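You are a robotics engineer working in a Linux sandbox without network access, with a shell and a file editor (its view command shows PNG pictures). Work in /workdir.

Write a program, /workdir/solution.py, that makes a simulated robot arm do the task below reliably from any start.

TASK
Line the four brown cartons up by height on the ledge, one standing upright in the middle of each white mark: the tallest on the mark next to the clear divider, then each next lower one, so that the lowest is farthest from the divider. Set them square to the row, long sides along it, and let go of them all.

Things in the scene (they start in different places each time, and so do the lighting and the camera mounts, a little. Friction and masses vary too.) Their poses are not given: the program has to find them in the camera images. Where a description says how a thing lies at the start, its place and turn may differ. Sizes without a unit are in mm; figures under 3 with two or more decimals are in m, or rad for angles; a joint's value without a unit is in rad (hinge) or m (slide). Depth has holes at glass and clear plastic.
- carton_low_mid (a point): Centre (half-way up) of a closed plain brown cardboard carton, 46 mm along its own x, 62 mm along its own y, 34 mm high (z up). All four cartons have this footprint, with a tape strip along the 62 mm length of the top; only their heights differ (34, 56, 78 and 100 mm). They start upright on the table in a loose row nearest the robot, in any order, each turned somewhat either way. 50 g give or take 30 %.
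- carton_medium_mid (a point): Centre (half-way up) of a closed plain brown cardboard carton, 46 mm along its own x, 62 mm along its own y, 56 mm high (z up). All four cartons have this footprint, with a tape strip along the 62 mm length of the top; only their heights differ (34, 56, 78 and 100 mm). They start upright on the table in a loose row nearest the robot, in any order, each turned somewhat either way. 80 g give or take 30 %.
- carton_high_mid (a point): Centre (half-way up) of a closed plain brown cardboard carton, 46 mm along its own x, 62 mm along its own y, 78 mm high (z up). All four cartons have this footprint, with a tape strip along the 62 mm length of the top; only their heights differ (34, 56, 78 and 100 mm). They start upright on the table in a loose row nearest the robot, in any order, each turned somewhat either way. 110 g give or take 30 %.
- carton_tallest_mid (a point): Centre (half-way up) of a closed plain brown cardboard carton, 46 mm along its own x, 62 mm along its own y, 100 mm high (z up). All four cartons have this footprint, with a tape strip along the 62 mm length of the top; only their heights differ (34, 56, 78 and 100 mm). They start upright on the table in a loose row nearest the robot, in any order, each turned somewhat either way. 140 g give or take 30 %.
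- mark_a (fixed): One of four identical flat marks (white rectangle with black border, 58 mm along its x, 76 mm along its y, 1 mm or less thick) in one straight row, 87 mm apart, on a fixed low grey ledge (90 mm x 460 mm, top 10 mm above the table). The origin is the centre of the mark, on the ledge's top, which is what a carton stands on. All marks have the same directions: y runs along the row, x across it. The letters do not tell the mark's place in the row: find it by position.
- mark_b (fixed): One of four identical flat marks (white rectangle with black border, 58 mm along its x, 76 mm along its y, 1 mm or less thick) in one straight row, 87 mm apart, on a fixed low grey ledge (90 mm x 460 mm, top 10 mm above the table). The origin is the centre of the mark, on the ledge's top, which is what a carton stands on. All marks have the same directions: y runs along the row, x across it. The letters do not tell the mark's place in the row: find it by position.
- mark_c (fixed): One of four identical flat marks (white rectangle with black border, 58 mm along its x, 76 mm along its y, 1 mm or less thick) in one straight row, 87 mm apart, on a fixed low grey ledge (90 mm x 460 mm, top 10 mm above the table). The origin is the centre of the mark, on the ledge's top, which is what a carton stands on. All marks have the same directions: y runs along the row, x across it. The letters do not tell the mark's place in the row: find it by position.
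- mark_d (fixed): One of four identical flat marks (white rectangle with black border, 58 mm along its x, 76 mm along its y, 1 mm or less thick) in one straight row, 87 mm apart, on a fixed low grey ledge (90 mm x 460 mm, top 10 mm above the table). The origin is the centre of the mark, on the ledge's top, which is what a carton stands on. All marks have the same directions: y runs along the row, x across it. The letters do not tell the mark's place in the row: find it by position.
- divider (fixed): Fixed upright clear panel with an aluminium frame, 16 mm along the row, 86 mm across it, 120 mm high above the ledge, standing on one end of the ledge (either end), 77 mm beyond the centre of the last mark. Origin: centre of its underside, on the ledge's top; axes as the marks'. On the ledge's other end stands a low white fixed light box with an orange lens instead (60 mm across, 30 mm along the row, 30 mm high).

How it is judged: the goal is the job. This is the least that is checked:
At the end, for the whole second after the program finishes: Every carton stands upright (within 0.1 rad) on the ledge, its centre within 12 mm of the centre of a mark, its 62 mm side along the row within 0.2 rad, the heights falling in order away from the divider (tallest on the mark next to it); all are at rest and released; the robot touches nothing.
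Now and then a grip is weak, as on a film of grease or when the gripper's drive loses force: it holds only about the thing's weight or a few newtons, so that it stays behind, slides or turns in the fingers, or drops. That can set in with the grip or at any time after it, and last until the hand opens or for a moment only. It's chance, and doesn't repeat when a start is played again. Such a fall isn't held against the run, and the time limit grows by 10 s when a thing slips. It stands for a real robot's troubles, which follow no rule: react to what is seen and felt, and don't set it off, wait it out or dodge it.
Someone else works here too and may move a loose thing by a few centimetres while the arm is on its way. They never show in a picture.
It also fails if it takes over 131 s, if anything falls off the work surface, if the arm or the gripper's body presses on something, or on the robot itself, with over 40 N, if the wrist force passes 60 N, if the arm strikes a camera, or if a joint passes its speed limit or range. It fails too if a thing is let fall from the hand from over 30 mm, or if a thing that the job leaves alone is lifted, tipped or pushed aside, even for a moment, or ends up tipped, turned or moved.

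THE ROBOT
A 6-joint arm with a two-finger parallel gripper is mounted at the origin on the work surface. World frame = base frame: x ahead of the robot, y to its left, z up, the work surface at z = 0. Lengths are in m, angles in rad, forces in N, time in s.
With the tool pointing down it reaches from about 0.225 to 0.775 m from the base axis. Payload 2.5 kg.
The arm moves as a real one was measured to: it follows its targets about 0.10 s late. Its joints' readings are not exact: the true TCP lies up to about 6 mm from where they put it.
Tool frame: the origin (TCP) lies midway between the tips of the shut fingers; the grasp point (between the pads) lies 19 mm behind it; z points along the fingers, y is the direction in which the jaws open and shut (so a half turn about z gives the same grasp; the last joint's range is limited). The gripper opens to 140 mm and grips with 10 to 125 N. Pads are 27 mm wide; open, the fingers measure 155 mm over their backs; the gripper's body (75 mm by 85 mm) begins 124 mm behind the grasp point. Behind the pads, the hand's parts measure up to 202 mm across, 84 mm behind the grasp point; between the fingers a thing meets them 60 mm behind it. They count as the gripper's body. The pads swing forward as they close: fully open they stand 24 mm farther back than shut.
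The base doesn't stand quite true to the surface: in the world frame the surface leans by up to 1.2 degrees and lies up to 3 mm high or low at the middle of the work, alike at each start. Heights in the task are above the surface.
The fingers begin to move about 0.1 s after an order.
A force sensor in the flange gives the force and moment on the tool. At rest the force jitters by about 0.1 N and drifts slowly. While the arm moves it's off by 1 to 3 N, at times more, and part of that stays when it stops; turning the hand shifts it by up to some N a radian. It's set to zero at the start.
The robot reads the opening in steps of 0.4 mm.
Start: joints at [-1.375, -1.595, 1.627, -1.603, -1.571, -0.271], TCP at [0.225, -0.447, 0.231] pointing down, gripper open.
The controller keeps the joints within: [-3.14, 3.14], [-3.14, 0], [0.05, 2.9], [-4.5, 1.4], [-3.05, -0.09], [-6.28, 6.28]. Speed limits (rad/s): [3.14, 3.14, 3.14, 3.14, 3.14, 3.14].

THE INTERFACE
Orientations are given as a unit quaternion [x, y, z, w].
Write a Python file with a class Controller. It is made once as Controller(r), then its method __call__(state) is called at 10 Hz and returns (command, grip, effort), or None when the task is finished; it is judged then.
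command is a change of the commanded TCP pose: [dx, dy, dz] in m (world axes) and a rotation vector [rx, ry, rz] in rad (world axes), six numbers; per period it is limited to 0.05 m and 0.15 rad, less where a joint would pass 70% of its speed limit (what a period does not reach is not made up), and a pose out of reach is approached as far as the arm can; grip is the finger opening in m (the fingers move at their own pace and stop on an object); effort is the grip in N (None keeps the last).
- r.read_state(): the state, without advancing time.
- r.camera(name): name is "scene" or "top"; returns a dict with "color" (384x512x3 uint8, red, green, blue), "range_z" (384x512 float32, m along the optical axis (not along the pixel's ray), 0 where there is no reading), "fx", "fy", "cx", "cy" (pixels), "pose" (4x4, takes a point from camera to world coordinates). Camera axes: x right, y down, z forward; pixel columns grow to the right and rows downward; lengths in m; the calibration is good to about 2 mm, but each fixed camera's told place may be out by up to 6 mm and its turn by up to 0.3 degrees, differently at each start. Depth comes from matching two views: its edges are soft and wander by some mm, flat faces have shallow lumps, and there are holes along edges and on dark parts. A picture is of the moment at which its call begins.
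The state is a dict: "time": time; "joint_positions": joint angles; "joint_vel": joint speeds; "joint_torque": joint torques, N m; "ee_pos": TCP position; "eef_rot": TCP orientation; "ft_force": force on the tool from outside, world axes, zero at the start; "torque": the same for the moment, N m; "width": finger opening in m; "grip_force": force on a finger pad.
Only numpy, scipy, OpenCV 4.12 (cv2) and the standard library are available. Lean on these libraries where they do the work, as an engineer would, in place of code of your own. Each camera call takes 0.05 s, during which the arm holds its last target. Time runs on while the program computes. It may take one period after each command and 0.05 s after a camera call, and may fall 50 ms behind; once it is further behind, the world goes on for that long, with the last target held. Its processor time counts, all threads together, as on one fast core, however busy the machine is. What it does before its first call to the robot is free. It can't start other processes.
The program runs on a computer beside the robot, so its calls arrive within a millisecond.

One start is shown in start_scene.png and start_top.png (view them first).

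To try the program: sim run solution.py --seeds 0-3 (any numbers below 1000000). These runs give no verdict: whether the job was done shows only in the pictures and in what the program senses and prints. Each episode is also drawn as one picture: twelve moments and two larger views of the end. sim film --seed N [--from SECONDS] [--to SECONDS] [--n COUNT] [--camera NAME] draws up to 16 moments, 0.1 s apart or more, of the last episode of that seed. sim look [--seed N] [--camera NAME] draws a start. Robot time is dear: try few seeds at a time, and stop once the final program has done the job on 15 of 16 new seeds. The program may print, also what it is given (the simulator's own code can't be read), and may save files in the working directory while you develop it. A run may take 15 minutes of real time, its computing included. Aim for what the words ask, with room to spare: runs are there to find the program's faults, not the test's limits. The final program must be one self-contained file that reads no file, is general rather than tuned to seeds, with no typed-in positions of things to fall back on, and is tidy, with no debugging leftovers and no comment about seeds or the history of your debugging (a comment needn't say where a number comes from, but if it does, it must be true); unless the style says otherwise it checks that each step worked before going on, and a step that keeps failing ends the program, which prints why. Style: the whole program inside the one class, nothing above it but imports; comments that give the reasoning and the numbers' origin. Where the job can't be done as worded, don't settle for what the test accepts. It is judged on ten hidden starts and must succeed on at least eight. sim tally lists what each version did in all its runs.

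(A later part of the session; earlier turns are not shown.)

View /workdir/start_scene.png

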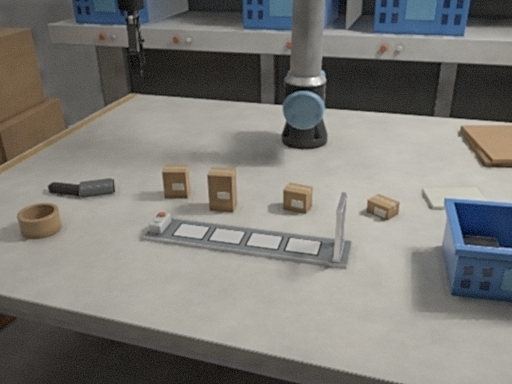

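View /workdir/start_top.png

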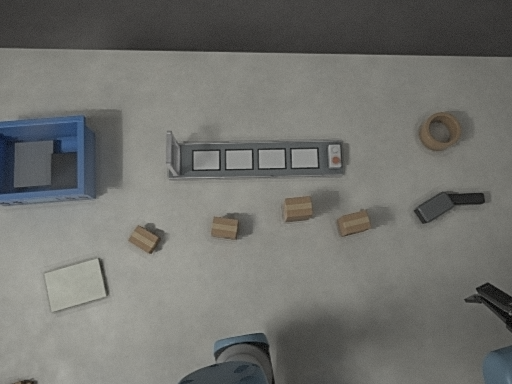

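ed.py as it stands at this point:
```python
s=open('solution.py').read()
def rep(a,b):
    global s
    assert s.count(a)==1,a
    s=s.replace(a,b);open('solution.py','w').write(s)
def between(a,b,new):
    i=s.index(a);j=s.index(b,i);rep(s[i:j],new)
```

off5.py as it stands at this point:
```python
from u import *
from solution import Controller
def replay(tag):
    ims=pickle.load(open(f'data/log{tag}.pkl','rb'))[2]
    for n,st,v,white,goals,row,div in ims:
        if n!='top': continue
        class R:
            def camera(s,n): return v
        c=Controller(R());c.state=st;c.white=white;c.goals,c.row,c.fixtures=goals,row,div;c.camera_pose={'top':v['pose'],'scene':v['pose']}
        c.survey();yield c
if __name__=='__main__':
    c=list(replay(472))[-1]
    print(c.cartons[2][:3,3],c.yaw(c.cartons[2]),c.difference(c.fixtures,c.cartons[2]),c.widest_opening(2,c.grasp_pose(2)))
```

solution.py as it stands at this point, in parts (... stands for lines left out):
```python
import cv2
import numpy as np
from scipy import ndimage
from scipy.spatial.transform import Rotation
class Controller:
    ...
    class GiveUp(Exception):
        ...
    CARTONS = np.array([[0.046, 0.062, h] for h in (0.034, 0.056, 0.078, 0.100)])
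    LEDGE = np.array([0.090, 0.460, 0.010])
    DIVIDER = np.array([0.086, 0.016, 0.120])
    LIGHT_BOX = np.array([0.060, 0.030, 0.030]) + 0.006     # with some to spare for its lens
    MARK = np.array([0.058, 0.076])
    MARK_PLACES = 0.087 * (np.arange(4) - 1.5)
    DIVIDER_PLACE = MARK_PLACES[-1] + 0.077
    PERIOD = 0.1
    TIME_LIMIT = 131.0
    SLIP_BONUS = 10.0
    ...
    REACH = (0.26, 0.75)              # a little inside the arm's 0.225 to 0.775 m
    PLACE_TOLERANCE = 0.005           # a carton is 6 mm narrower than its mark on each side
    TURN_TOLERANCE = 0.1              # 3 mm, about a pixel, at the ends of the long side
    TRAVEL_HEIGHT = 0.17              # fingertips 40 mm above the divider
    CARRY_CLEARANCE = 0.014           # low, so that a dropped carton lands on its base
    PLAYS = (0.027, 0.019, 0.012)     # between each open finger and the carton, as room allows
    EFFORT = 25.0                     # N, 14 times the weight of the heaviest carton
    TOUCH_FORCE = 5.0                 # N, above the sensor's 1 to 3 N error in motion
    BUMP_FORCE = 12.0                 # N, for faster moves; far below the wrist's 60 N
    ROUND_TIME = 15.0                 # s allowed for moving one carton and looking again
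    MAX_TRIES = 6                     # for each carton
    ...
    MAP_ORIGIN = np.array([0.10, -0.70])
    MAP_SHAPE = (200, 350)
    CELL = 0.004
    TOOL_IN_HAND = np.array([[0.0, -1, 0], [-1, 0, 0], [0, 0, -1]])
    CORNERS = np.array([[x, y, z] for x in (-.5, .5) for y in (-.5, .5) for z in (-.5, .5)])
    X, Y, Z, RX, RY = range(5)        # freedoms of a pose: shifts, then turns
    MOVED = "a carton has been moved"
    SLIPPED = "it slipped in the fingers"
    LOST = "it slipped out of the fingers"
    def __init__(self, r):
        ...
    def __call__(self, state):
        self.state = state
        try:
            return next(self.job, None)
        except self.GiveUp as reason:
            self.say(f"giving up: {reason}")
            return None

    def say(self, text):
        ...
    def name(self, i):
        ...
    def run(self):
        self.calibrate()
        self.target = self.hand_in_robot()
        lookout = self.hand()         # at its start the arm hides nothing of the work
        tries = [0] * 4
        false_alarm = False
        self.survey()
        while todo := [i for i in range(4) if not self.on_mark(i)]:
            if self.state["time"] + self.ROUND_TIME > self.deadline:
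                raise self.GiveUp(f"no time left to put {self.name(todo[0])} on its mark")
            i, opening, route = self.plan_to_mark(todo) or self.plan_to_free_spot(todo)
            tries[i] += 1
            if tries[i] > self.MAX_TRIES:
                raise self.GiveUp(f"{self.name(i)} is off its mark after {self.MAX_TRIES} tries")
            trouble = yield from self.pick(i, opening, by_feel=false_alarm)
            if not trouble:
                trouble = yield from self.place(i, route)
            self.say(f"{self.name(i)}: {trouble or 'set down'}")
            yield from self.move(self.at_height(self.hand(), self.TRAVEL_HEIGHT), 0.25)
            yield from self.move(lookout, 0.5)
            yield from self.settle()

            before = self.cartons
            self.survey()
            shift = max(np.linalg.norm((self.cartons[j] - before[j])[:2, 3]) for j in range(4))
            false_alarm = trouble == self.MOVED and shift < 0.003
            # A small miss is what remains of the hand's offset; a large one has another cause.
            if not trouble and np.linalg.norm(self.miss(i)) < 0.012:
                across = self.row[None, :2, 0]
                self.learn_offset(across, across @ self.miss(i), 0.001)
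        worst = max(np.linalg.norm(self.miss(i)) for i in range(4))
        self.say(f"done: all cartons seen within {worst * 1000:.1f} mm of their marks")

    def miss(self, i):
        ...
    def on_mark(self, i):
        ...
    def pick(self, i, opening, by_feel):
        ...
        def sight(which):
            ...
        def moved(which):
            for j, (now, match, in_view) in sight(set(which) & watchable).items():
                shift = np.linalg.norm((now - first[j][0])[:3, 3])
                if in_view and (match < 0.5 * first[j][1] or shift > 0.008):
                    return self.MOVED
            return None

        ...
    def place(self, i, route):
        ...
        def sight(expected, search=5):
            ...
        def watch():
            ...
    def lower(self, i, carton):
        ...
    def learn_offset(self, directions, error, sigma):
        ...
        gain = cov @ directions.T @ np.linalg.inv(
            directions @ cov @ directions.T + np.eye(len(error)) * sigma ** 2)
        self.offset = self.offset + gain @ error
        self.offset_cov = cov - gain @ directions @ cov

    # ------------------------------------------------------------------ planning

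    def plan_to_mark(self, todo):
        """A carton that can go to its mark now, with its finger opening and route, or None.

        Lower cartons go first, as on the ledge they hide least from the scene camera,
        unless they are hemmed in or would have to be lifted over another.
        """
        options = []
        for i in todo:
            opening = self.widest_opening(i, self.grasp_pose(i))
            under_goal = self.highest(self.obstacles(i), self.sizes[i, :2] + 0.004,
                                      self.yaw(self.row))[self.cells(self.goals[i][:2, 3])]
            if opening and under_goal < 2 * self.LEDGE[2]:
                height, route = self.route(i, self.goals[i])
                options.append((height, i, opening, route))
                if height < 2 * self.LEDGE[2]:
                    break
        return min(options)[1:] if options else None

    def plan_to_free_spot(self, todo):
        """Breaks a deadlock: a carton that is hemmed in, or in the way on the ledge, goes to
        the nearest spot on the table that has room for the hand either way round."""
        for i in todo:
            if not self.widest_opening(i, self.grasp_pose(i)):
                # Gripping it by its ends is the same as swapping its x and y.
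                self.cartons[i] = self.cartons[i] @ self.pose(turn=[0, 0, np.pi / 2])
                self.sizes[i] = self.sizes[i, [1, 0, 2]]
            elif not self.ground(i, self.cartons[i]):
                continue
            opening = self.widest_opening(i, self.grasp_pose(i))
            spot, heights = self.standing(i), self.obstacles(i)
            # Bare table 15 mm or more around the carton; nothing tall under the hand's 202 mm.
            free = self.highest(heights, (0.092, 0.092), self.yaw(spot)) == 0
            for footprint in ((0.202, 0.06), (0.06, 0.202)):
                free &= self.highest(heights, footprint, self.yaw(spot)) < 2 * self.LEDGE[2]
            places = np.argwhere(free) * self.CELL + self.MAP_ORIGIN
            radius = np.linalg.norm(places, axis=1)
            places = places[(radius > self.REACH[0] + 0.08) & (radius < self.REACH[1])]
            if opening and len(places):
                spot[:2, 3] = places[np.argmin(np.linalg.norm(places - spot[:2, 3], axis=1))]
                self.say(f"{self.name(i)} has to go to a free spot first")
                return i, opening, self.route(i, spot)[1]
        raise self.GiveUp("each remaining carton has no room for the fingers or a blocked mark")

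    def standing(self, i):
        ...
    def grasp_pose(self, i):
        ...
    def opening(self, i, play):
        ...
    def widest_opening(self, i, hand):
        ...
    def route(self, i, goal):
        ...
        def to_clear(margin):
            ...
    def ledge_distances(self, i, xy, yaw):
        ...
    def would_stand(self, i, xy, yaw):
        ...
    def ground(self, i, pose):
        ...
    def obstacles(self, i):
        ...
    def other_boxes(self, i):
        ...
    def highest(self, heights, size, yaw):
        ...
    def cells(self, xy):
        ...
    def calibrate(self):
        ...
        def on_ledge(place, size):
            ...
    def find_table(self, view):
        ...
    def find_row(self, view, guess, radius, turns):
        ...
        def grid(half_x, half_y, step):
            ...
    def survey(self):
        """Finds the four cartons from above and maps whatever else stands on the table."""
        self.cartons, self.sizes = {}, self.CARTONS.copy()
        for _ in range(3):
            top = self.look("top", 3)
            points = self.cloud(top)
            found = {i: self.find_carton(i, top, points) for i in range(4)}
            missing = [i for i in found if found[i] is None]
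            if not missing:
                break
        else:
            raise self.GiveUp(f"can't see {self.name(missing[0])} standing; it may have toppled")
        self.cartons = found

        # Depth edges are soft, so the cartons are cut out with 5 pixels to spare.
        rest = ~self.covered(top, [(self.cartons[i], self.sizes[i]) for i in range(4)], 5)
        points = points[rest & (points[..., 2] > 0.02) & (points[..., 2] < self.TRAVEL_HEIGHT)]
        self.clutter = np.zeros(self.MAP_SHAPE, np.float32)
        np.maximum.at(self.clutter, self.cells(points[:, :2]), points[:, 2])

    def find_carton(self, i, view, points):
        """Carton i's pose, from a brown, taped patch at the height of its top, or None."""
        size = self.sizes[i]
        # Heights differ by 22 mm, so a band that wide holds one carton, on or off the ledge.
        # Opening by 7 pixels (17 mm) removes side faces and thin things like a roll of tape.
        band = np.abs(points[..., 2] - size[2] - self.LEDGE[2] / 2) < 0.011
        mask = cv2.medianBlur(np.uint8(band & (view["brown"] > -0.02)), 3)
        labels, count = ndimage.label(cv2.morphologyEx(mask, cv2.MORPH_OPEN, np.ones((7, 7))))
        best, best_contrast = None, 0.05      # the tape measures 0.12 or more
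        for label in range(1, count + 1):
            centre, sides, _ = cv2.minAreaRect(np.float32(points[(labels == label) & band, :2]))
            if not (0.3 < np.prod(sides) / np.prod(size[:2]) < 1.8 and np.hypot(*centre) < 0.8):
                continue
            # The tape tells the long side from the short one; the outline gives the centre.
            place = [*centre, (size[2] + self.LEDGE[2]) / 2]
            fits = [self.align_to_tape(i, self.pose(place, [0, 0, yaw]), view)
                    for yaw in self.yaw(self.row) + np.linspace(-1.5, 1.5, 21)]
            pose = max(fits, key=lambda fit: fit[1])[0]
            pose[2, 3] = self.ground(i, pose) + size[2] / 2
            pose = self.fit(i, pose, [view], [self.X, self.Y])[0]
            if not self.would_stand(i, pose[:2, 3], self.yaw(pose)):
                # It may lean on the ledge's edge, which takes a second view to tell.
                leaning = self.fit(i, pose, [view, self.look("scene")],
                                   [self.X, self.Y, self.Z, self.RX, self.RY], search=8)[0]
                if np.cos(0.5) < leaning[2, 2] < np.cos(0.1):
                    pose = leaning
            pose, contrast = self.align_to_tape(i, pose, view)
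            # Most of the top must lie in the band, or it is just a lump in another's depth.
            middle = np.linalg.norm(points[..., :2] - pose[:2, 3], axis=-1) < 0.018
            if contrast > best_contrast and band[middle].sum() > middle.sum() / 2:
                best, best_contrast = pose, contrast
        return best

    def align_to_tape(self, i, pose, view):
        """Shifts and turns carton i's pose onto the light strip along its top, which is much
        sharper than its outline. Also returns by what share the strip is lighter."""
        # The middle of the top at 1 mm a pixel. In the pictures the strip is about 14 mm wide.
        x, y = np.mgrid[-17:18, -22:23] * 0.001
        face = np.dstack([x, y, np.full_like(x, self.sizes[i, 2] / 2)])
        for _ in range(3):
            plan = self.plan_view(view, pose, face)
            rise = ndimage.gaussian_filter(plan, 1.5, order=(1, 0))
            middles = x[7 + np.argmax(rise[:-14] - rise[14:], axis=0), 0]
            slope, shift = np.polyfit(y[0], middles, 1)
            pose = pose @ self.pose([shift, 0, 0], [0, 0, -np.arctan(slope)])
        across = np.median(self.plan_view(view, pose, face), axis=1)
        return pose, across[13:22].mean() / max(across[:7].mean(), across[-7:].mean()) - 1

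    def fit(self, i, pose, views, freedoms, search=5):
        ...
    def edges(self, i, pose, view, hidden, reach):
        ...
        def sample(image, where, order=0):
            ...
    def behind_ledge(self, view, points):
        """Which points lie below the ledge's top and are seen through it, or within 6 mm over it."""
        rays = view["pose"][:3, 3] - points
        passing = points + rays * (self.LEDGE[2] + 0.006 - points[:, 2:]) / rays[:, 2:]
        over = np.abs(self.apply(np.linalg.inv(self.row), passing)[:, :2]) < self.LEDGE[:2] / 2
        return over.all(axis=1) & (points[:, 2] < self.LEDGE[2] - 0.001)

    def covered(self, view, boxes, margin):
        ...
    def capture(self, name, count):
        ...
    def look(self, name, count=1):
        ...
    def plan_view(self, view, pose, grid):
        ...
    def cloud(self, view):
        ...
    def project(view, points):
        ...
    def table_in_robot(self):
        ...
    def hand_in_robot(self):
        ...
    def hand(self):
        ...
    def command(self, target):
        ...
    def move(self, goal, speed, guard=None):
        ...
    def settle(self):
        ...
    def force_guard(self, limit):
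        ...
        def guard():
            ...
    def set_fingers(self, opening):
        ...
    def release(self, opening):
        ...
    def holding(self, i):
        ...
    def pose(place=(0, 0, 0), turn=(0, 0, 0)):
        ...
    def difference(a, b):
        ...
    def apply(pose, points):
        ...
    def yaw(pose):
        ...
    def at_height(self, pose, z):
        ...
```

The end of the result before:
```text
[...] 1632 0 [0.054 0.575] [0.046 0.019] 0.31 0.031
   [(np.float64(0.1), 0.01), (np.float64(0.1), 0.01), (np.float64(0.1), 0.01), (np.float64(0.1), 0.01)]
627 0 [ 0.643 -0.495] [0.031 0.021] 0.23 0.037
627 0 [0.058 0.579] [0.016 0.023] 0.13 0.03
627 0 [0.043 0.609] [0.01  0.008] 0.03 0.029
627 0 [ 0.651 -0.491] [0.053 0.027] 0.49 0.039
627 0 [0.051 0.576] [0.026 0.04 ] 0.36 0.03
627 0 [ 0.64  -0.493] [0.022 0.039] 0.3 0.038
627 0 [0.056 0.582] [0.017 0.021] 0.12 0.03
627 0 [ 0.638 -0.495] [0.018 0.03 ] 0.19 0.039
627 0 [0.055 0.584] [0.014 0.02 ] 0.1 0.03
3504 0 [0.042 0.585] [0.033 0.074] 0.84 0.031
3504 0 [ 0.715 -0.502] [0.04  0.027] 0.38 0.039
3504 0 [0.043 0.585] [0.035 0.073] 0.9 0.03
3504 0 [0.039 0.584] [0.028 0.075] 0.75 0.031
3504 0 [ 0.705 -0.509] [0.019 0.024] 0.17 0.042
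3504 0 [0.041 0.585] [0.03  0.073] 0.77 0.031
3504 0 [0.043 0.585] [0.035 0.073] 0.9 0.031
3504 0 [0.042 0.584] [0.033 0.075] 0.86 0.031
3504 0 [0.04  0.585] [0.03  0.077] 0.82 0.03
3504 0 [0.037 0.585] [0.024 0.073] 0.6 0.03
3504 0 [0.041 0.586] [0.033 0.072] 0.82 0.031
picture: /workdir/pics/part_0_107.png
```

```bash
cd /workdir; cat > off10.py <<'E'
from off5 import *
for tag in(1632,627,3504,6329):
  o=[]
  for c in replay(tag):
    v=c.look('top');P=c.cloud(v);q=c.apply(np.linalg.inv(c.row),P)
    m=(abs(q[...,0])<.045)&(abs(q[...,1])<.17)&~c.covered(v,[(c.cartons[i],c.sizes[i]) for i in range(4)],5)
    bad=[]
    for i in range(4):
        p=c.cartons[i];F=[c.align_to_tape(i,c.pose(p[:3,3]+d,[0,0,y]),v) for y in np.linspace(-1.5,1.5,21) for d in([0,0,0],[.004,.003,0],[-.004,.003,0],[0,-.004,0])]
        w=[f[1] for f in F if abs(np.sin(c.yaw(f[0])-c.yaw(p)))>.15 or abs(c.difference(p,f[0])[0])>.005];b=max(F,key=lambda f:f[1])
        bad.append('%.2f/%.2f dy%.0f'%(max(w+[0]),b[1],c.difference(p,b[0])[1]*1e3))
    print(tag,'ledge max %.1f'%(P[m,2].max()*1e3),bad)
E
python3 off10.py
```

```text
1632 ledge max 17.4 ['0.28/0.37 dy-5', '0.39/0.42 dy-4', '0.35/0.38 dy5', '0.37/0.39 dy0']
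1632 ledge max 19.4 ['0.35/0.38 dy4', '0.40/0.41 dy5', '0.37/0.38 dy4', '0.35/0.38 dy-5']
1632 ledge max 18.8 ['0.34/0.38 dy4', '0.35/0.37 dy-1', '0.37/0.39 dy4', '0.36/0.38 dy-5']
1632 ledge max 18.4 ['0.33/0.38 dy4', '0.17/0.38 dy-1', '0.36/0.39 dy-4', '0.36/0.38 dy-3']
1632 ledge max 18.6 ['0.34/0.38 dy4', '0.35/0.38 dy-4', '0.37/0.39 dy-5', '0.35/0.38 dy-0']
1632 ledge max 14.8 ['0.34/0.38 dy4', '0.34/0.38 dy-0', '0.37/0.39 dy-5', '0.32/0.38 dy-5']
627 ledge max 17.3 ['0.27/0.30 dy-4', '0.15/0.31 dy-4', '0.27/0.30 dy-5', '0.30/0.32 dy7']
627 ledge max 16.1 ['0.25/0.30 dy-4', '0.31/0.32 dy-4', '0.28/0.31 dy-4', '0.30/0.32 dy7']
627 ledge max 17.6 ['0.21/0.30 dy-4', '0.25/0.29 dy-4', '0.29/0.30 dy-6', '0.30/0.32 dy7']
627 ledge max 17.0 ['0.25/0.29 dy-4', '0.25/0.29 dy-4', '0.29/0.30 dy-4', '0.30/0.32 dy2']
627 ledge max 14.4 ['0.20/0.30 dy-4', '0.24/0.29 dy-4', '0.29/0.31 dy-5', '0.30/0.31 dy4']
627 ledge max 13.9 ['0.27/0.30 dy-4', '0.25/0.29 dy4', '0.29/0.31 dy2', '0.29/0.31 dy1']
3504 ledge max 18.8 ['0.34/0.39 dy2', '0.35/0.35 dy-4', '0.31/0.36 dy4', '0.30/0.34 dy-4']
3504 ledge max 19.0 ['0.32/0.38 dy6', '0.31/0.35 dy2', '0.31/0.36 dy4', '0.30/0.33 dy-4']
3504 ledge max 17.3 ['0.34/0.36 dy1', '0.35/0.35 dy4', '0.31/0.36 dy4', '0.29/0.34 dy-4']
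3504 ledge max 18.3 ['0.30/0.33 dy-0', '0.35/0.35 dy4', '0.31/0.36 dy4', '0.33/0.34 dy-4']
3504 ledge max 16.6 ['0.29/0.33 dy4', '0.32/0.35 dy2', '0.32/0.35 dy-4', '0.31/0.34 dy-1']
3504 ledge max 15.9 ['0.31/0.33 dy4', '0.32/0.35 dy4', '0.28/0.34 dy5', '0.31/0.34 dy-4']
3504 ledge max 17.0 ['0.30/0.33 dy-4', '0.33/0.35 dy4', '0.31/0.35 dy5', '0.30/0.34 dy-5']
3504 ledge max 14.0 ['0.29/0.33 dy2', '0.28/0.33 dy1', '0.28/0.35 dy0', '0.29/0.34 dy-5']
3504 ledge max 14.2 ['0.29/0.33 dy3', '0.28/0.33 dy1', '0.32/0.34 dy2', '0.30/0.34 dy-4']
6329 ledge max 18.0 ['0.24/0.26 dy5', '0.34/0.35 dy5', '0.26/0.27 dy-4', '0.27/0.27 dy5']
6329 ledge max 17.4 ['0.23/0.28 dy1', '0.29/0.34 dy4', '0.17/0.27 dy-4', '0.23/0.27 dy0']
6329 ledge max 16.8 ['0.27/0.27 dy2', '0.28/0.29 dy-4', '0.24/0.27 dy-4', '0.27/0.27 dy-2']
6329 ledge max 17.7 ['0.26/0.27 dy4', '0.27/0.30 dy1', '0.24/0.28 dy-4', '0.26/0.28 dy5']
6329 ledge max 18.3 ['0.26/0.27 dy-4', '0.28/0.31 dy-4', '0.26/0.29 dy-5', '0.27/0.28 dy-3']
6329 ledge max 17.0 ['0.25/0.27 dy5', '0.27/0.30 dy-4', '0.27/0.29 dy-5', '0.29/0.30 dy-0']
6329 ledge max 13.6 ['0.26/0.27 dy4', '0.30/0.31 dy2', '0.27/0.28 dy-5', '0.27/0.29 dy0']
```

```bash
cd /workdir; python3 - <<'E'
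from ed import *
between("        # Depth edges are soft, so","        self.clutter = np.zeros(","""        # Depth edges are soft, so the cartons are cut out with 5 pixels to spare. Noise on a
        # flat face measures up to 10 mm, so a thing must rise 20 mm from the table or the ledge.
        rest = ~self.covered(top, [(self.cartons[i], self.sizes[i]) for i in range(4)], 5)
        rise = points[..., 2] - self.LEDGE[2] * self.over_ledge(points, margin=0.005)
        points = points[rest & (rise > 0.02) & (points[..., 2] < self.TRAVEL_HEIGHT)]
""")
rep("""        over = np.abs(self.apply(np.linalg.inv(self.row), passing)[:, :2]) < self.LEDGE[:2] / 2
        return over.all(axis=1) & (points[:, 2] < self.LEDGE[2] - 0.001)
""","""        return self.over_ledge(passing) & (points[:, 2] < self.LEDGE[2] - 0.001)

    def over_ledge(self, points, margin=0.0):
        local = self.apply(np.linalg.inv(self.row), points)
        return (np.abs(local[..., :2]) < self.LEDGE[:2] / 2 + margin).all(axis=-1)
""")
rep("""            if not (0.3 < np.prod(sides) / np.prod(size[:2]) < 1.8 and np.hypot(*centre) < 0.8):
""","""            ahead = centre[0] > self.MAP_ORIGIN[0] and np.hypot(*centre) < 0.8
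            if not (ahead and 0.3 < np.prod(sides) / np.prod(size[:2]) < 1.8):
""")
rep("""            # Most of the top must lie in the band, or it is just a lump in another's depth.
""","""            # Other brown things lack a carton's outline. And most of the top must lie in the
            # band, or the patch is just a lump in the depth of another carton.
            match = self.fit(i, pose, [view], [self.X, self.Y], search=3)[1]
""")
rep("if contrast > best_contrast and band","if contrast > best_contrast and match > 0.65 and band")
rep("max(across[:7].mean(), across[-7:].mean())","max(across[:7].mean(), across[-7:].mean(), 1)")
rep("""            i, opening, route = self.plan_to_mark(todo) or self.plan_to_free_spot(todo)
""","""            i, opening, route = self.plan(todo)
""")
rep("""        raise self.GiveUp("each remaining carton has no room for the fingers or a blocked mark")
""","""        return None
""")
rep("""    def plan_to_mark(""",'''    def plan(self, todo):
        """The carton to move next, its finger opening and its route. A dead end may be
        only noise in the pictures, so it takes three looks to believe it."""
        for _ in range(3):
            plan = self.plan_to_mark(todo) or self.plan_to_free_spot(todo)
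            if plan:
                return plan
            self.survey()
        raise self.GiveUp("each remaining carton has no room for the fingers or a blocked mark")

    def plan_to_mark(''')
rep("A carton that can go to its mark now, with its finger opening and route, or None.","A plan for a carton that can go to its mark now, or None.")
E
sed 's/^            middle = np.linalg.norm(points/            print("M %.2f %.2f"%(match,contrast),np.round(centre,2),"lean"*int(pose[2,2]<.999))\n&/' solution.py > sol_dbg.py; sed 's/from solution/from sol_dbg/; s/^if __name__.*/for t in(1632,627,3504,6329,3769): list(replay(t))\nif 0:/' off5.py > off11.py; python3 off11.py | sort > /tmp/m; head -6 /tmp/m; grep lean /tmp/m; wc -l /tmp/m
sim run solution.py --seeds 200-207
```

```text
M 0.85 0.22 [0.58 0.08] 
M 0.87 0.30 [ 0.63 -0.04] 
M 0.89 0.29 [0.63 0.05] 
M 0.90 0.20 [ 0.6 -0. ] 
M 0.90 0.20 [ 0.6 -0. ] 
M 0.90 0.32 [ 0.62 -0.08] 
M 1.00 0.35 [0.55 0.02] lean
144 /tmp/m
seed 200: ran (65.64 s, 1.39 s of it while the program computed)
  peaks (forces smoothed over 0.04 s; joint_speed as a share of its limit): {'wrist_N': 10.64, 'joint_speed': 0.61}
  printed:
    [  9.3 s] the 34 mm carton: set down
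    [ 19.2 s] the 56 mm carton: the grip has lost its force
    [ 32.4 s] the 56 mm carton: set down
    [ 46.2 s] the 78 mm carton: set down
    [ 61.3 s] the 100 mm carton: set down
    [ 64.1 s] done: all cartons seen within 2.9 mm of their marks
seed 201: ran (58.03 s, 1.02 s of it while the program computed)
  peaks (forces smoothed over 0.04 s; joint_speed as a share of its limit): {'wrist_N': 10.43, 'joint_speed': 0.65}
  printed:
    [ 10.5 s] the 34 mm carton: set down
    [ 26.6 s] the 56 mm carton: set down
    [ 39.8 s] the 78 mm carton: set down
    [ 54.1 s] the 100 mm carton: set down
    [ 56.5 s] done: all cartons seen within 2.6 mm of their marks
seed 202: ran (67.52 s, 1.52 s of it while the program computed)
  peaks (forces smoothed over 0.04 s; joint_speed as a share of its limit): {'wrist_N': 10.26, 'joint_speed': 0.67}
  printed:
    [ 12.4 s] the 34 mm carton: set down
    [ 22.4 s] the 56 mm carton: the grip has lost its force
    [ 35.4 s] the 56 mm carton: set down
    [ 48.9 s] the 100 mm carton: set down
    [ 63.3 s] the 78 mm carton: set down
    [ 66.0 s] done: all cartons seen within 2.3 mm of their marks
seed 203: ran (62.79 s, 1.19 s of it while the program computed)
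  peaks (forces smoothed over 0.04 s; joint_speed as a share of its limit): {'wrist_N': 10.52, 'joint_speed': 0.67}; upsets: ['carton_low was moved 23 mm at 2.6 s']
  printed:
    [  3.0 s] the 34 mm carton: a carton has been moved
    [ 17.9 s] the 34 mm carton: set down
    [ 31.6 s] the 56 mm carton: set down
    [ 44.6 s] the 78 mm carton: set down
    [ 58.4 s] the 100 mm carton: set down
    [ 61.2 s] done: all cartons seen within 4.1 mm of their marks
seed 204: ran (57.53 s, 1.23 s of it while the program computed)
  peaks (forces smoothed over 0.04 s; joint_speed as a share of its limit): {'wrist_N': 10.27, 'joint_speed': 0.54}
  printed:
    [ 10.6 s] the 34 mm carton: set down
    [ 24.2 s] the 56 mm carton: no touch-down was felt
    [ 39.4 s] the 78 mm carton: set down
    [ 53.0 s] the 100 mm carton: set down
    [ 55.9 s] done: all cartons seen within 2.1 mm of their marks
seed 205: ran (62.83 s, 1.38 s of it while the program computed)
  peaks (forces smoothed over 0.04 s; joint_speed as a share of its limit): {'wrist_N': 10.13, 'joint_speed': 0.63}; upsets: ['carton_low was moved 21 mm at 1.9 s']
  printed:
    [  2.4 s] the 34 mm carton: a carton has been moved
    [ 15.3 s] the 34 mm carton: set down
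    [ 29.7 s] the 56 mm carton: set down
    [ 44.8 s] the 78 mm carton: set down
    [ 58.9 s] the 100 mm carton: set down
    [ 61.3 s] done: all cartons seen within 2.9 mm of their marks
seed 206: ran (83.18 s, 1.72 s of it while the program computed)
  peaks (forces smoothed over 0.04 s; joint_speed as a share of its limit): {'wrist_N': 13.19, 'joint_speed': 0.55}; upsets: ['carton_low was moved 22 mm at 2.4 s']
  printed:
    [  2.7 s] the 34 mm carton: a carton has been moved
    [ 16.3 s] the 34 mm carton: set down
    [ 26.8 s] the 34 mm carton: set down
    [ 42.2 s] the 56 mm carton: no touch-down was felt
    [ 52.0 s] the 78 mm carton: the grip has lost its force
    [ 64.6 s] the 78 mm carton: set down
    [ 78.9 s] the 100 mm carton: set down
    [ 81.6 s] done: all cartons seen within 2.3 mm of their marks
seed 207: ran (71.11 s, 1.56 s of it while the program computed)
  peaks (forces smoothed over 0.04 s; joint_speed as a share of its limit): {'wrist_N': 9.4, 'joint_speed': 0.6}; upsets: ['carton_low was moved 16 mm at 1.8 s']
  printed:
    [  2.5 s] the 34 mm carton: a carton has been moved
    [ 15.0 s] the 34 mm carton: set down
    [ 25.6 s] the 56 mm carton: the grip has lost its force
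    [ 39.9 s] the 56 mm carton: set down
    [ 52.3 s] the 100 mm carton: set down
    [ 66.8 s] the 78 mm carton: set down
    [ 69.5 s] done: all cartons seen within 3.6 mm of their marks
seed 200 drawn, picture: /workdir/pics/film_76_200.png
seed 201 drawn, picture: /workdir/pics/film_76_201.png
seed 202 drawn, picture: /workdir/pics/film_76_202.png
seed 203 drawn, picture: /workdir/pics/film_76_203.png
seed 204 drawn, picture: /workdir/pics/film_76_204.png
seed 205 drawn, picture: /workdir/pics/film_76_205.png
seed 206 drawn, picture: /workdir/pics/film_76_206.png
seed 207 drawn, picture: /workdir/pics/film_76_207.png
8 run
```

```bash
cd /workdir; sim run solution.py --seeds 208-215 | grep -v drawn; python3 - <<'E'
import cv2,glob,numpy as np
for name,rng in(('a',range(200,208)),('b',range(208,216))):
    T=[]
    for s in rng:
        im=cv2.imread(glob.glob(f'pics/film_*_{s}.png')[0]);t=np.hstack([im[760:950,150:470],im[840:1030,730:1080]]);t=cv2.resize(t,None,fx=1.45,fy=1.45,interpolation=cv2.INTER_CUBIC);cv2.putText(t,str(s),(5,25),0,.8,(0,255,255),2);T.append(t)
    cv2.imwrite(name+'.png',np.vstack([np.hstack(T[k:k+2]) for k in range(0,8,2)]))
E
```

View /workdir/a.png

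View /workdir/b.png

```text
seed 208: ran (66.08 s, 1.28 s of it while the program computed)
  peaks (forces smoothed over 0.04 s; joint_speed as a share of its limit): {'wrist_N': 7.16, 'joint_speed': 0.53}
  printed:
    [ 10.9 s] the 34 mm carton: set down
    [ 25.5 s] the 56 mm carton: set down
    [ 39.0 s] the 78 mm carton: no touch-down was felt
    [ 48.9 s] the 100 mm carton: the grip has lost its force
    [ 62.0 s] the 100 mm carton: set down
    [ 64.5 s] done: all cartons seen within 1.6 mm of their marks
seed 209: ran (58.87 s, 1.22 s of it while the program computed)
  peaks (forces smoothed over 0.04 s; joint_speed as a share of its limit): {'wrist_N': 8.03, 'joint_speed': 0.58}
  printed:
    [ 10.8 s] the 34 mm carton: set down
    [ 25.1 s] the 78 mm carton: set down
    [ 37.6 s] the 100 mm carton: set down
    [ 54.5 s] the 56 mm carton: set down
    [ 57.3 s] done: all cartons seen within 3.0 mm of their marks
seed 210: ran (90.69 s, 1.49 s of it while the program computed)
  peaks (forces smoothed over 0.04 s; joint_speed as a share of its limit): {'wrist_N': 7.17, 'joint_speed': 0.69}; upsets: ['carton_low was moved 23 mm at 2.1 s']
  printed:
    [  2.6 s] the 34 mm carton: a carton has been moved
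    [ 19.3 s] the 34 mm carton: set down
    [ 35.9 s] the 34 mm carton: set down
    [ 52.5 s] the 34 mm carton: set down
    [ 68.9 s] the 34 mm carton: set down
    [ 85.5 s] the 34 mm carton: set down
    [ 89.1 s] giving up: the 34 mm carton is off its mark after 6 tries
seed 211: ran (58.37 s, 1.67 s of it while the program computed)
  peaks (forces smoothed over 0.04 s; joint_speed as a share of its limit): {'wrist_N': 10.18, 'joint_speed': 0.5}; upsets: ['carton_low was moved 22 mm at 4.9 s']
  printed:
    [ 11.5 s] the 56 mm carton: set down
    [ 24.2 s] the 78 mm carton: set down
    [ 40.3 s] the 34 mm carton: set down
    [ 54.2 s] the 100 mm carton: set down
    [ 56.8 s] done: all cartons seen within 3.6 mm of their marks
seed 212: ran (67.29 s, 1.19 s of it while the program computed)
  peaks (forces smoothed over 0.04 s; joint_speed as a share of its limit): {'wrist_N': 8.01, 'joint_speed': 0.65}
  printed:
    [ 10.8 s] the 34 mm carton: set down
    [ 21.6 s] the 56 mm carton: the grip has lost its force
    [ 36.6 s] the 56 mm carton: set down
    [ 49.4 s] the 100 mm carton: set down
    [ 63.1 s] the 78 mm carton: set down
    [ 65.8 s] done: all cartons seen within 1.5 mm of their marks
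seed 213: ran (67.01 s, 1.51 s of it while the program computed)
  peaks (forces smoothed over 0.04 s; joint_speed as a share of its limit): {'wrist_N': 8.35, 'joint_speed': 0.63}
  printed:
    [ 10.8 s] the 34 mm carton: set down
    [ 24.2 s] the 78 mm carton: set down
    [ 34.2 s] the 100 mm carton: the grip has lost its force
    [ 48.4 s] the 100 mm carton: set down
    [ 62.8 s] the 56 mm carton: set down
    [ 65.5 s] done: all cartons seen within 3.2 mm of their marks
seed 214: ran (61.0 s, 1.5 s of it while the program computed)
  peaks (forces smoothed over 0.04 s; joint_speed as a share of its limit): {'wrist_N': 11.95, 'joint_speed': 0.64}; upsets: ['carton_low was moved 24 mm at 1.6 s']
  printed:
    [  2.7 s] the 56 mm carton: a carton has been moved
    [ 15.2 s] the 56 mm carton: set down
    [ 30.3 s] the 34 mm carton: set down
    [ 42.5 s] the 100 mm carton: set down
    [ 56.8 s] the 78 mm carton: set down
    [ 59.4 s] done: all cartons seen within 3.5 mm of their marks
seed 215: ran (61.97 s, 1.52 s of it while the program computed)
  peaks (forces smoothed over 0.04 s; joint_speed as a share of its limit): {'wrist_N': 9.85, 'joint_speed': 0.65}; upsets: ['carton_low was moved 25 mm at 2.3 s']
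  printed:
    [  3.0 s] the 34 mm carton: a carton has been moved
    [ 16.8 s] the 34 mm carton: set down
    [ 29.4 s] the 56 mm carton: set down
    [ 43.0 s] the 78 mm carton: set down
    [ 57.8 s] the 100 mm carton: set down
    [ 60.4 s] done: all cartons seen within 1.9 mm of their marks
8 run
```

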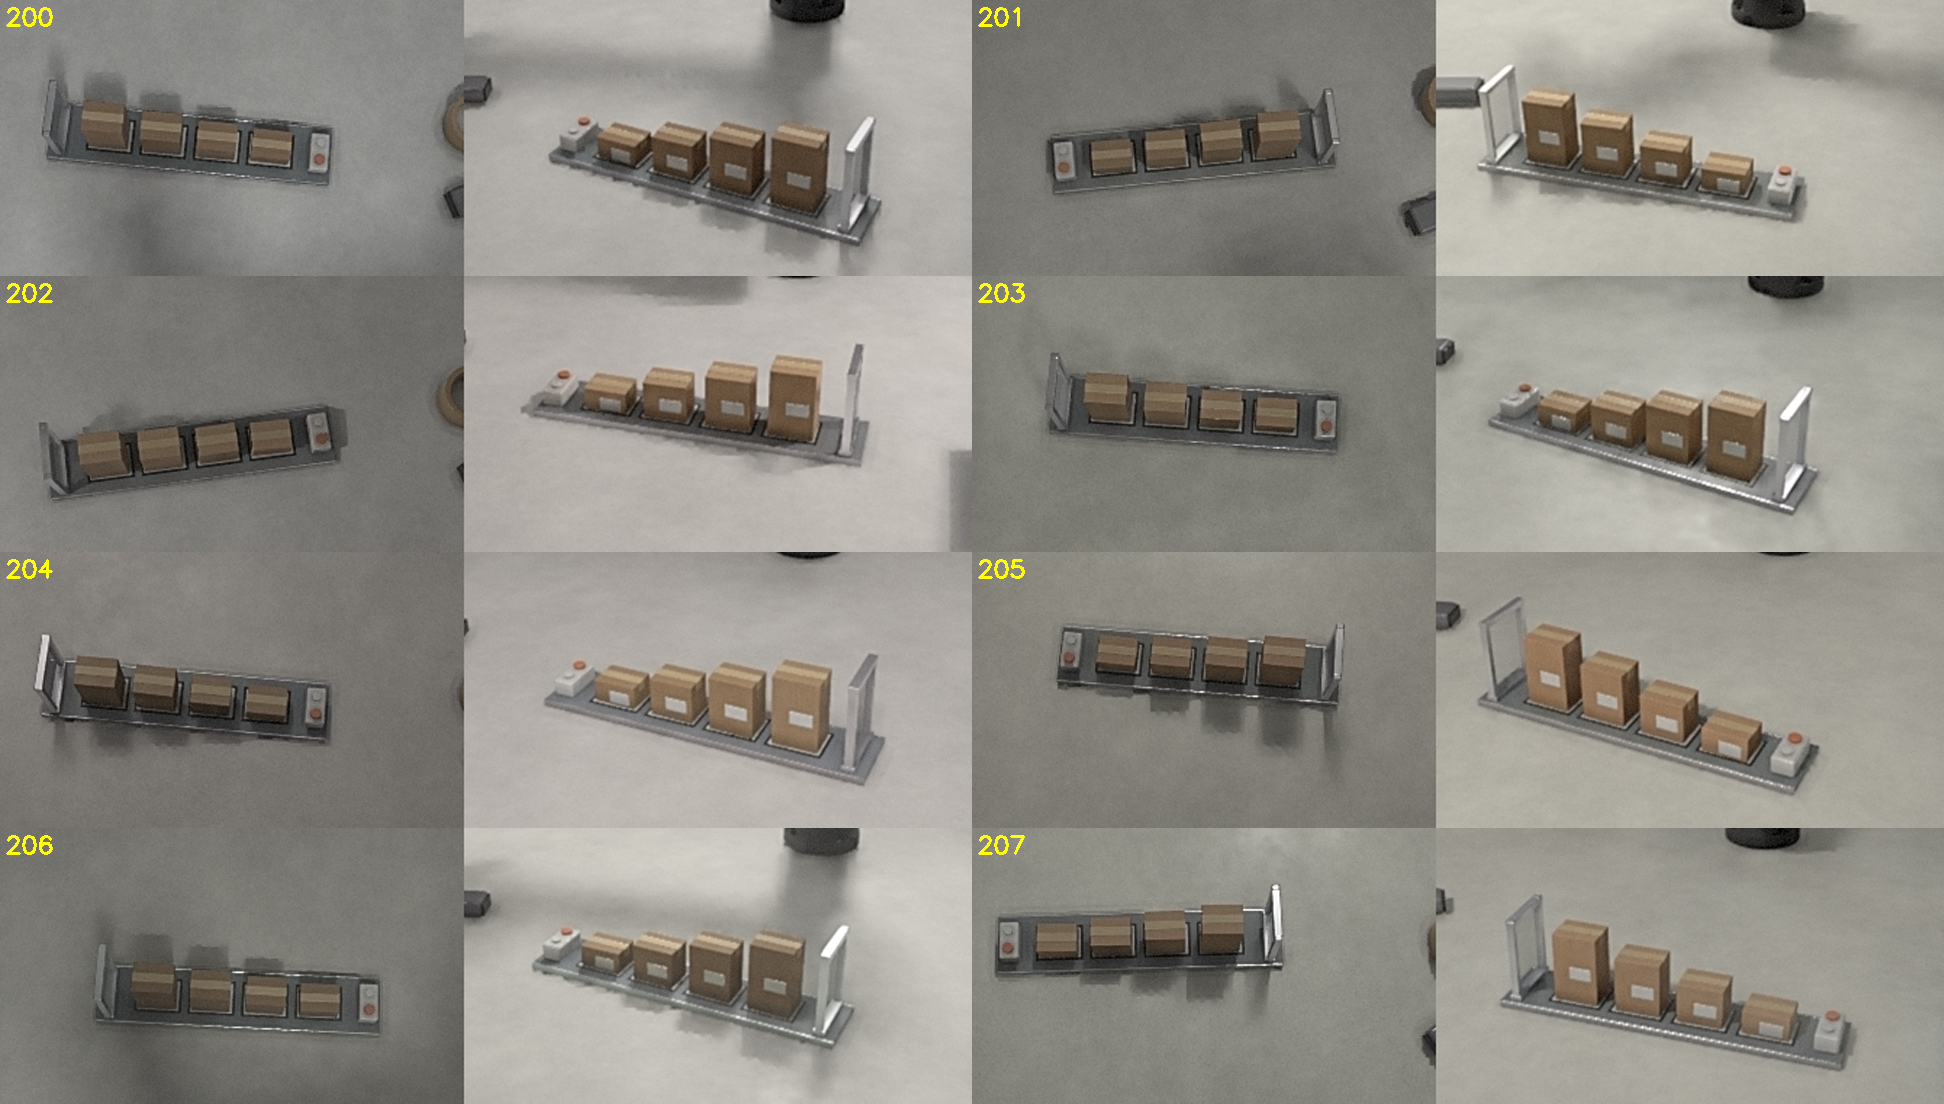

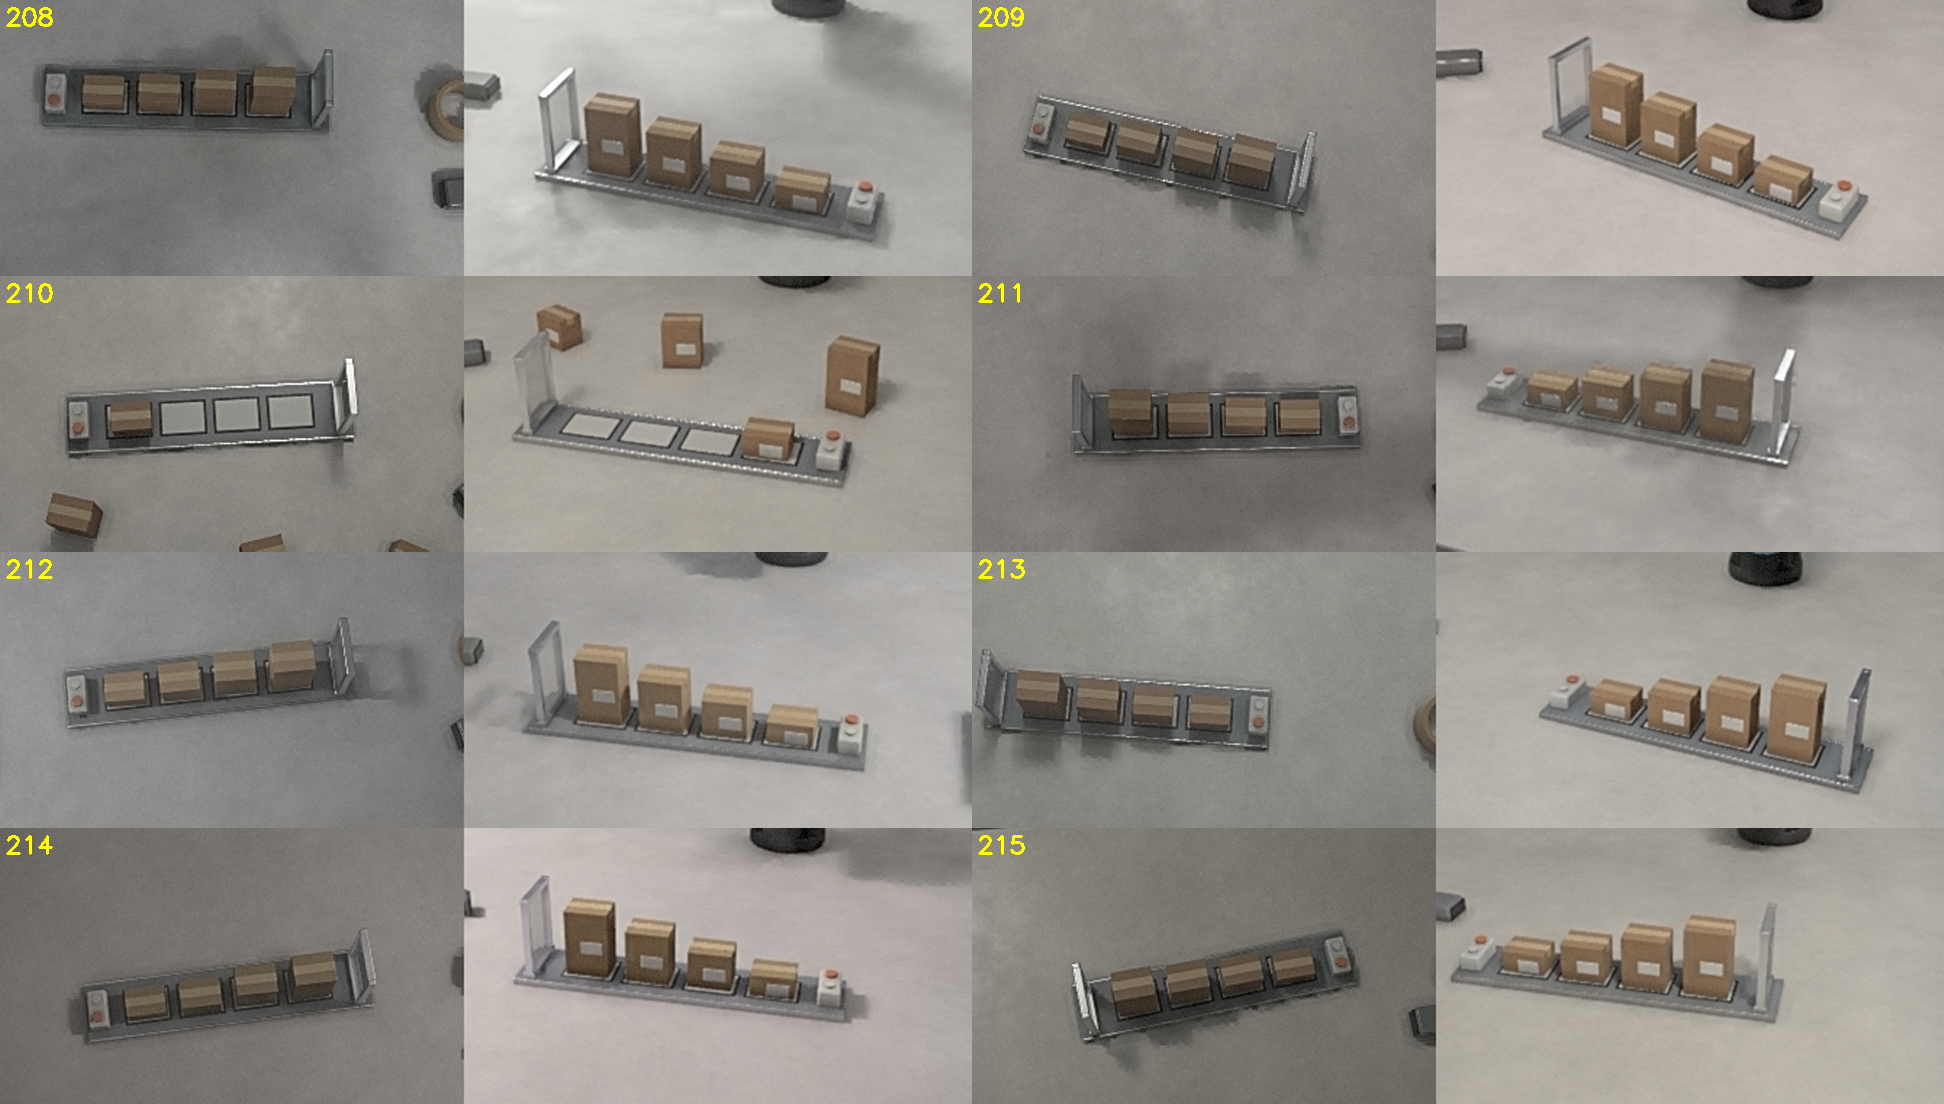

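```bash
cd /workdir; sim film --seed 210 --from 22 --to 37 --n 16 --camera scene; cp "$(ls -t pics/part*210* | head -1)" a.png; sim tally | tail -30
```

View /workdir/a.png

```text
picture: /workdir/pics/part_1_210.png
versions 1-1: 8 runs
version 2, dev.py: 2 runs, on seeds 0-1; peak wrist force 27 N, highest fall 0 mm, largest shift of a thing to be left alone 0 mm
version 3, dev.py: 6 runs, on seeds 2-7; peak wrist force 14 N, highest fall 0 mm, largest shift of a thing to be left alone 0 mm
version 4, dev.py: 6 runs, on seeds 4,6-10; peak wrist force 14 N, highest fall 0 mm, largest shift of a thing to be left alone 0 mm
version 5, dev.py: 6 runs, on seeds 8-13; peak wrist force 11 N, highest fall 0 mm, largest shift of a thing to be left alone 0 mm
version 6, devi.py: 3 runs, on seeds 4-6; peak wrist force 11 N, highest fall 8 mm, largest shift of a thing to be left alone 0 mm
version 7, devi.py: 1 runs, on seeds 6; peak wrist force 12 N, highest fall 7 mm, largest shift of a thing to be left alone 0 mm
version 8, devi.py: 1 runs, on seeds 3; peak wrist force 12 N, highest fall 8 mm, largest shift of a thing to be left alone 0 mm
version 9, devi.py: 1 runs, on seeds 1; peak wrist force 14 N, highest fall 7 mm, largest shift of a thing to be left alone 0 mm
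version 10, see.py: 24 runs, on seeds 14-37; peak wrist force 0 N, highest fall 0 mm, largest shift of a thing to be left alone 0 mm
version 11, solution.py: 8 runs, on seeds 100-107; peak wrist force 14 N, highest fall 0 mm, largest shift of a thing to be left alone 0 mm
version 12, dev.py: 2 runs, on seeds 101,107; peak wrist force 14 N, highest fall 0 mm, largest shift of a thing to be left alone 0 mm
version 13, solution.py as it stands: 16 runs, on seeds 200-215; peak wrist force 13 N, highest fall 0 mm, largest shift of a thing to be left alone 0 mm
```

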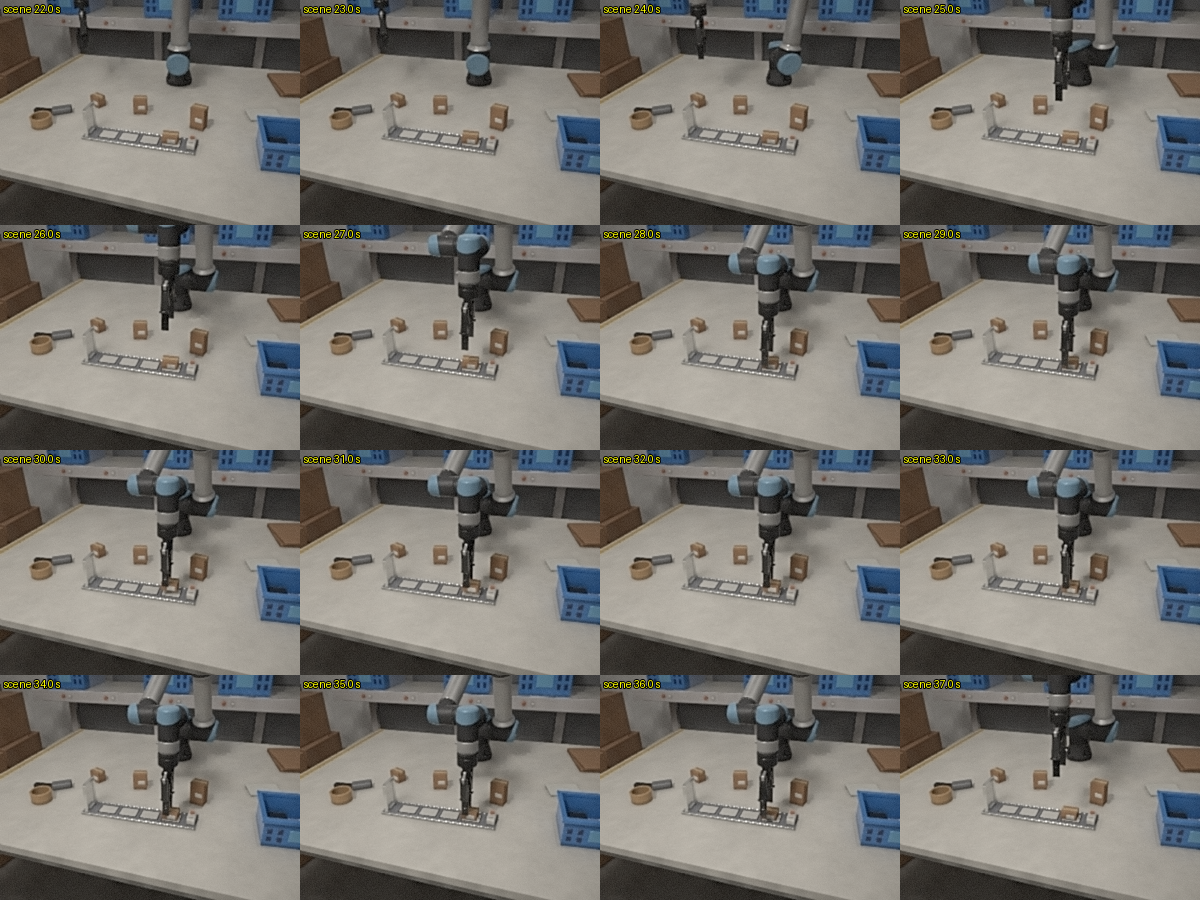

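```bash
cd /workdir; rm -rf data __pycache__ a.png b.png c.png dev.py devi.py ed.py inj.txt tail.txt lg.py off*.py pk.py probe.py salv.py see.py sol_dbg.py u.py v.py v2.py; ls; grep -niE "seed|debug|open\(" solution.py; sim tally | tail -1
```

```text
pics
solution.py
start_scene.png
start_top.png
version 13, solution.py as it stands: 16 runs, on seeds 200-215; peak wrist force 13 N, highest fall 0 mm, largest shift of a thing to be left alone 0 mm
```

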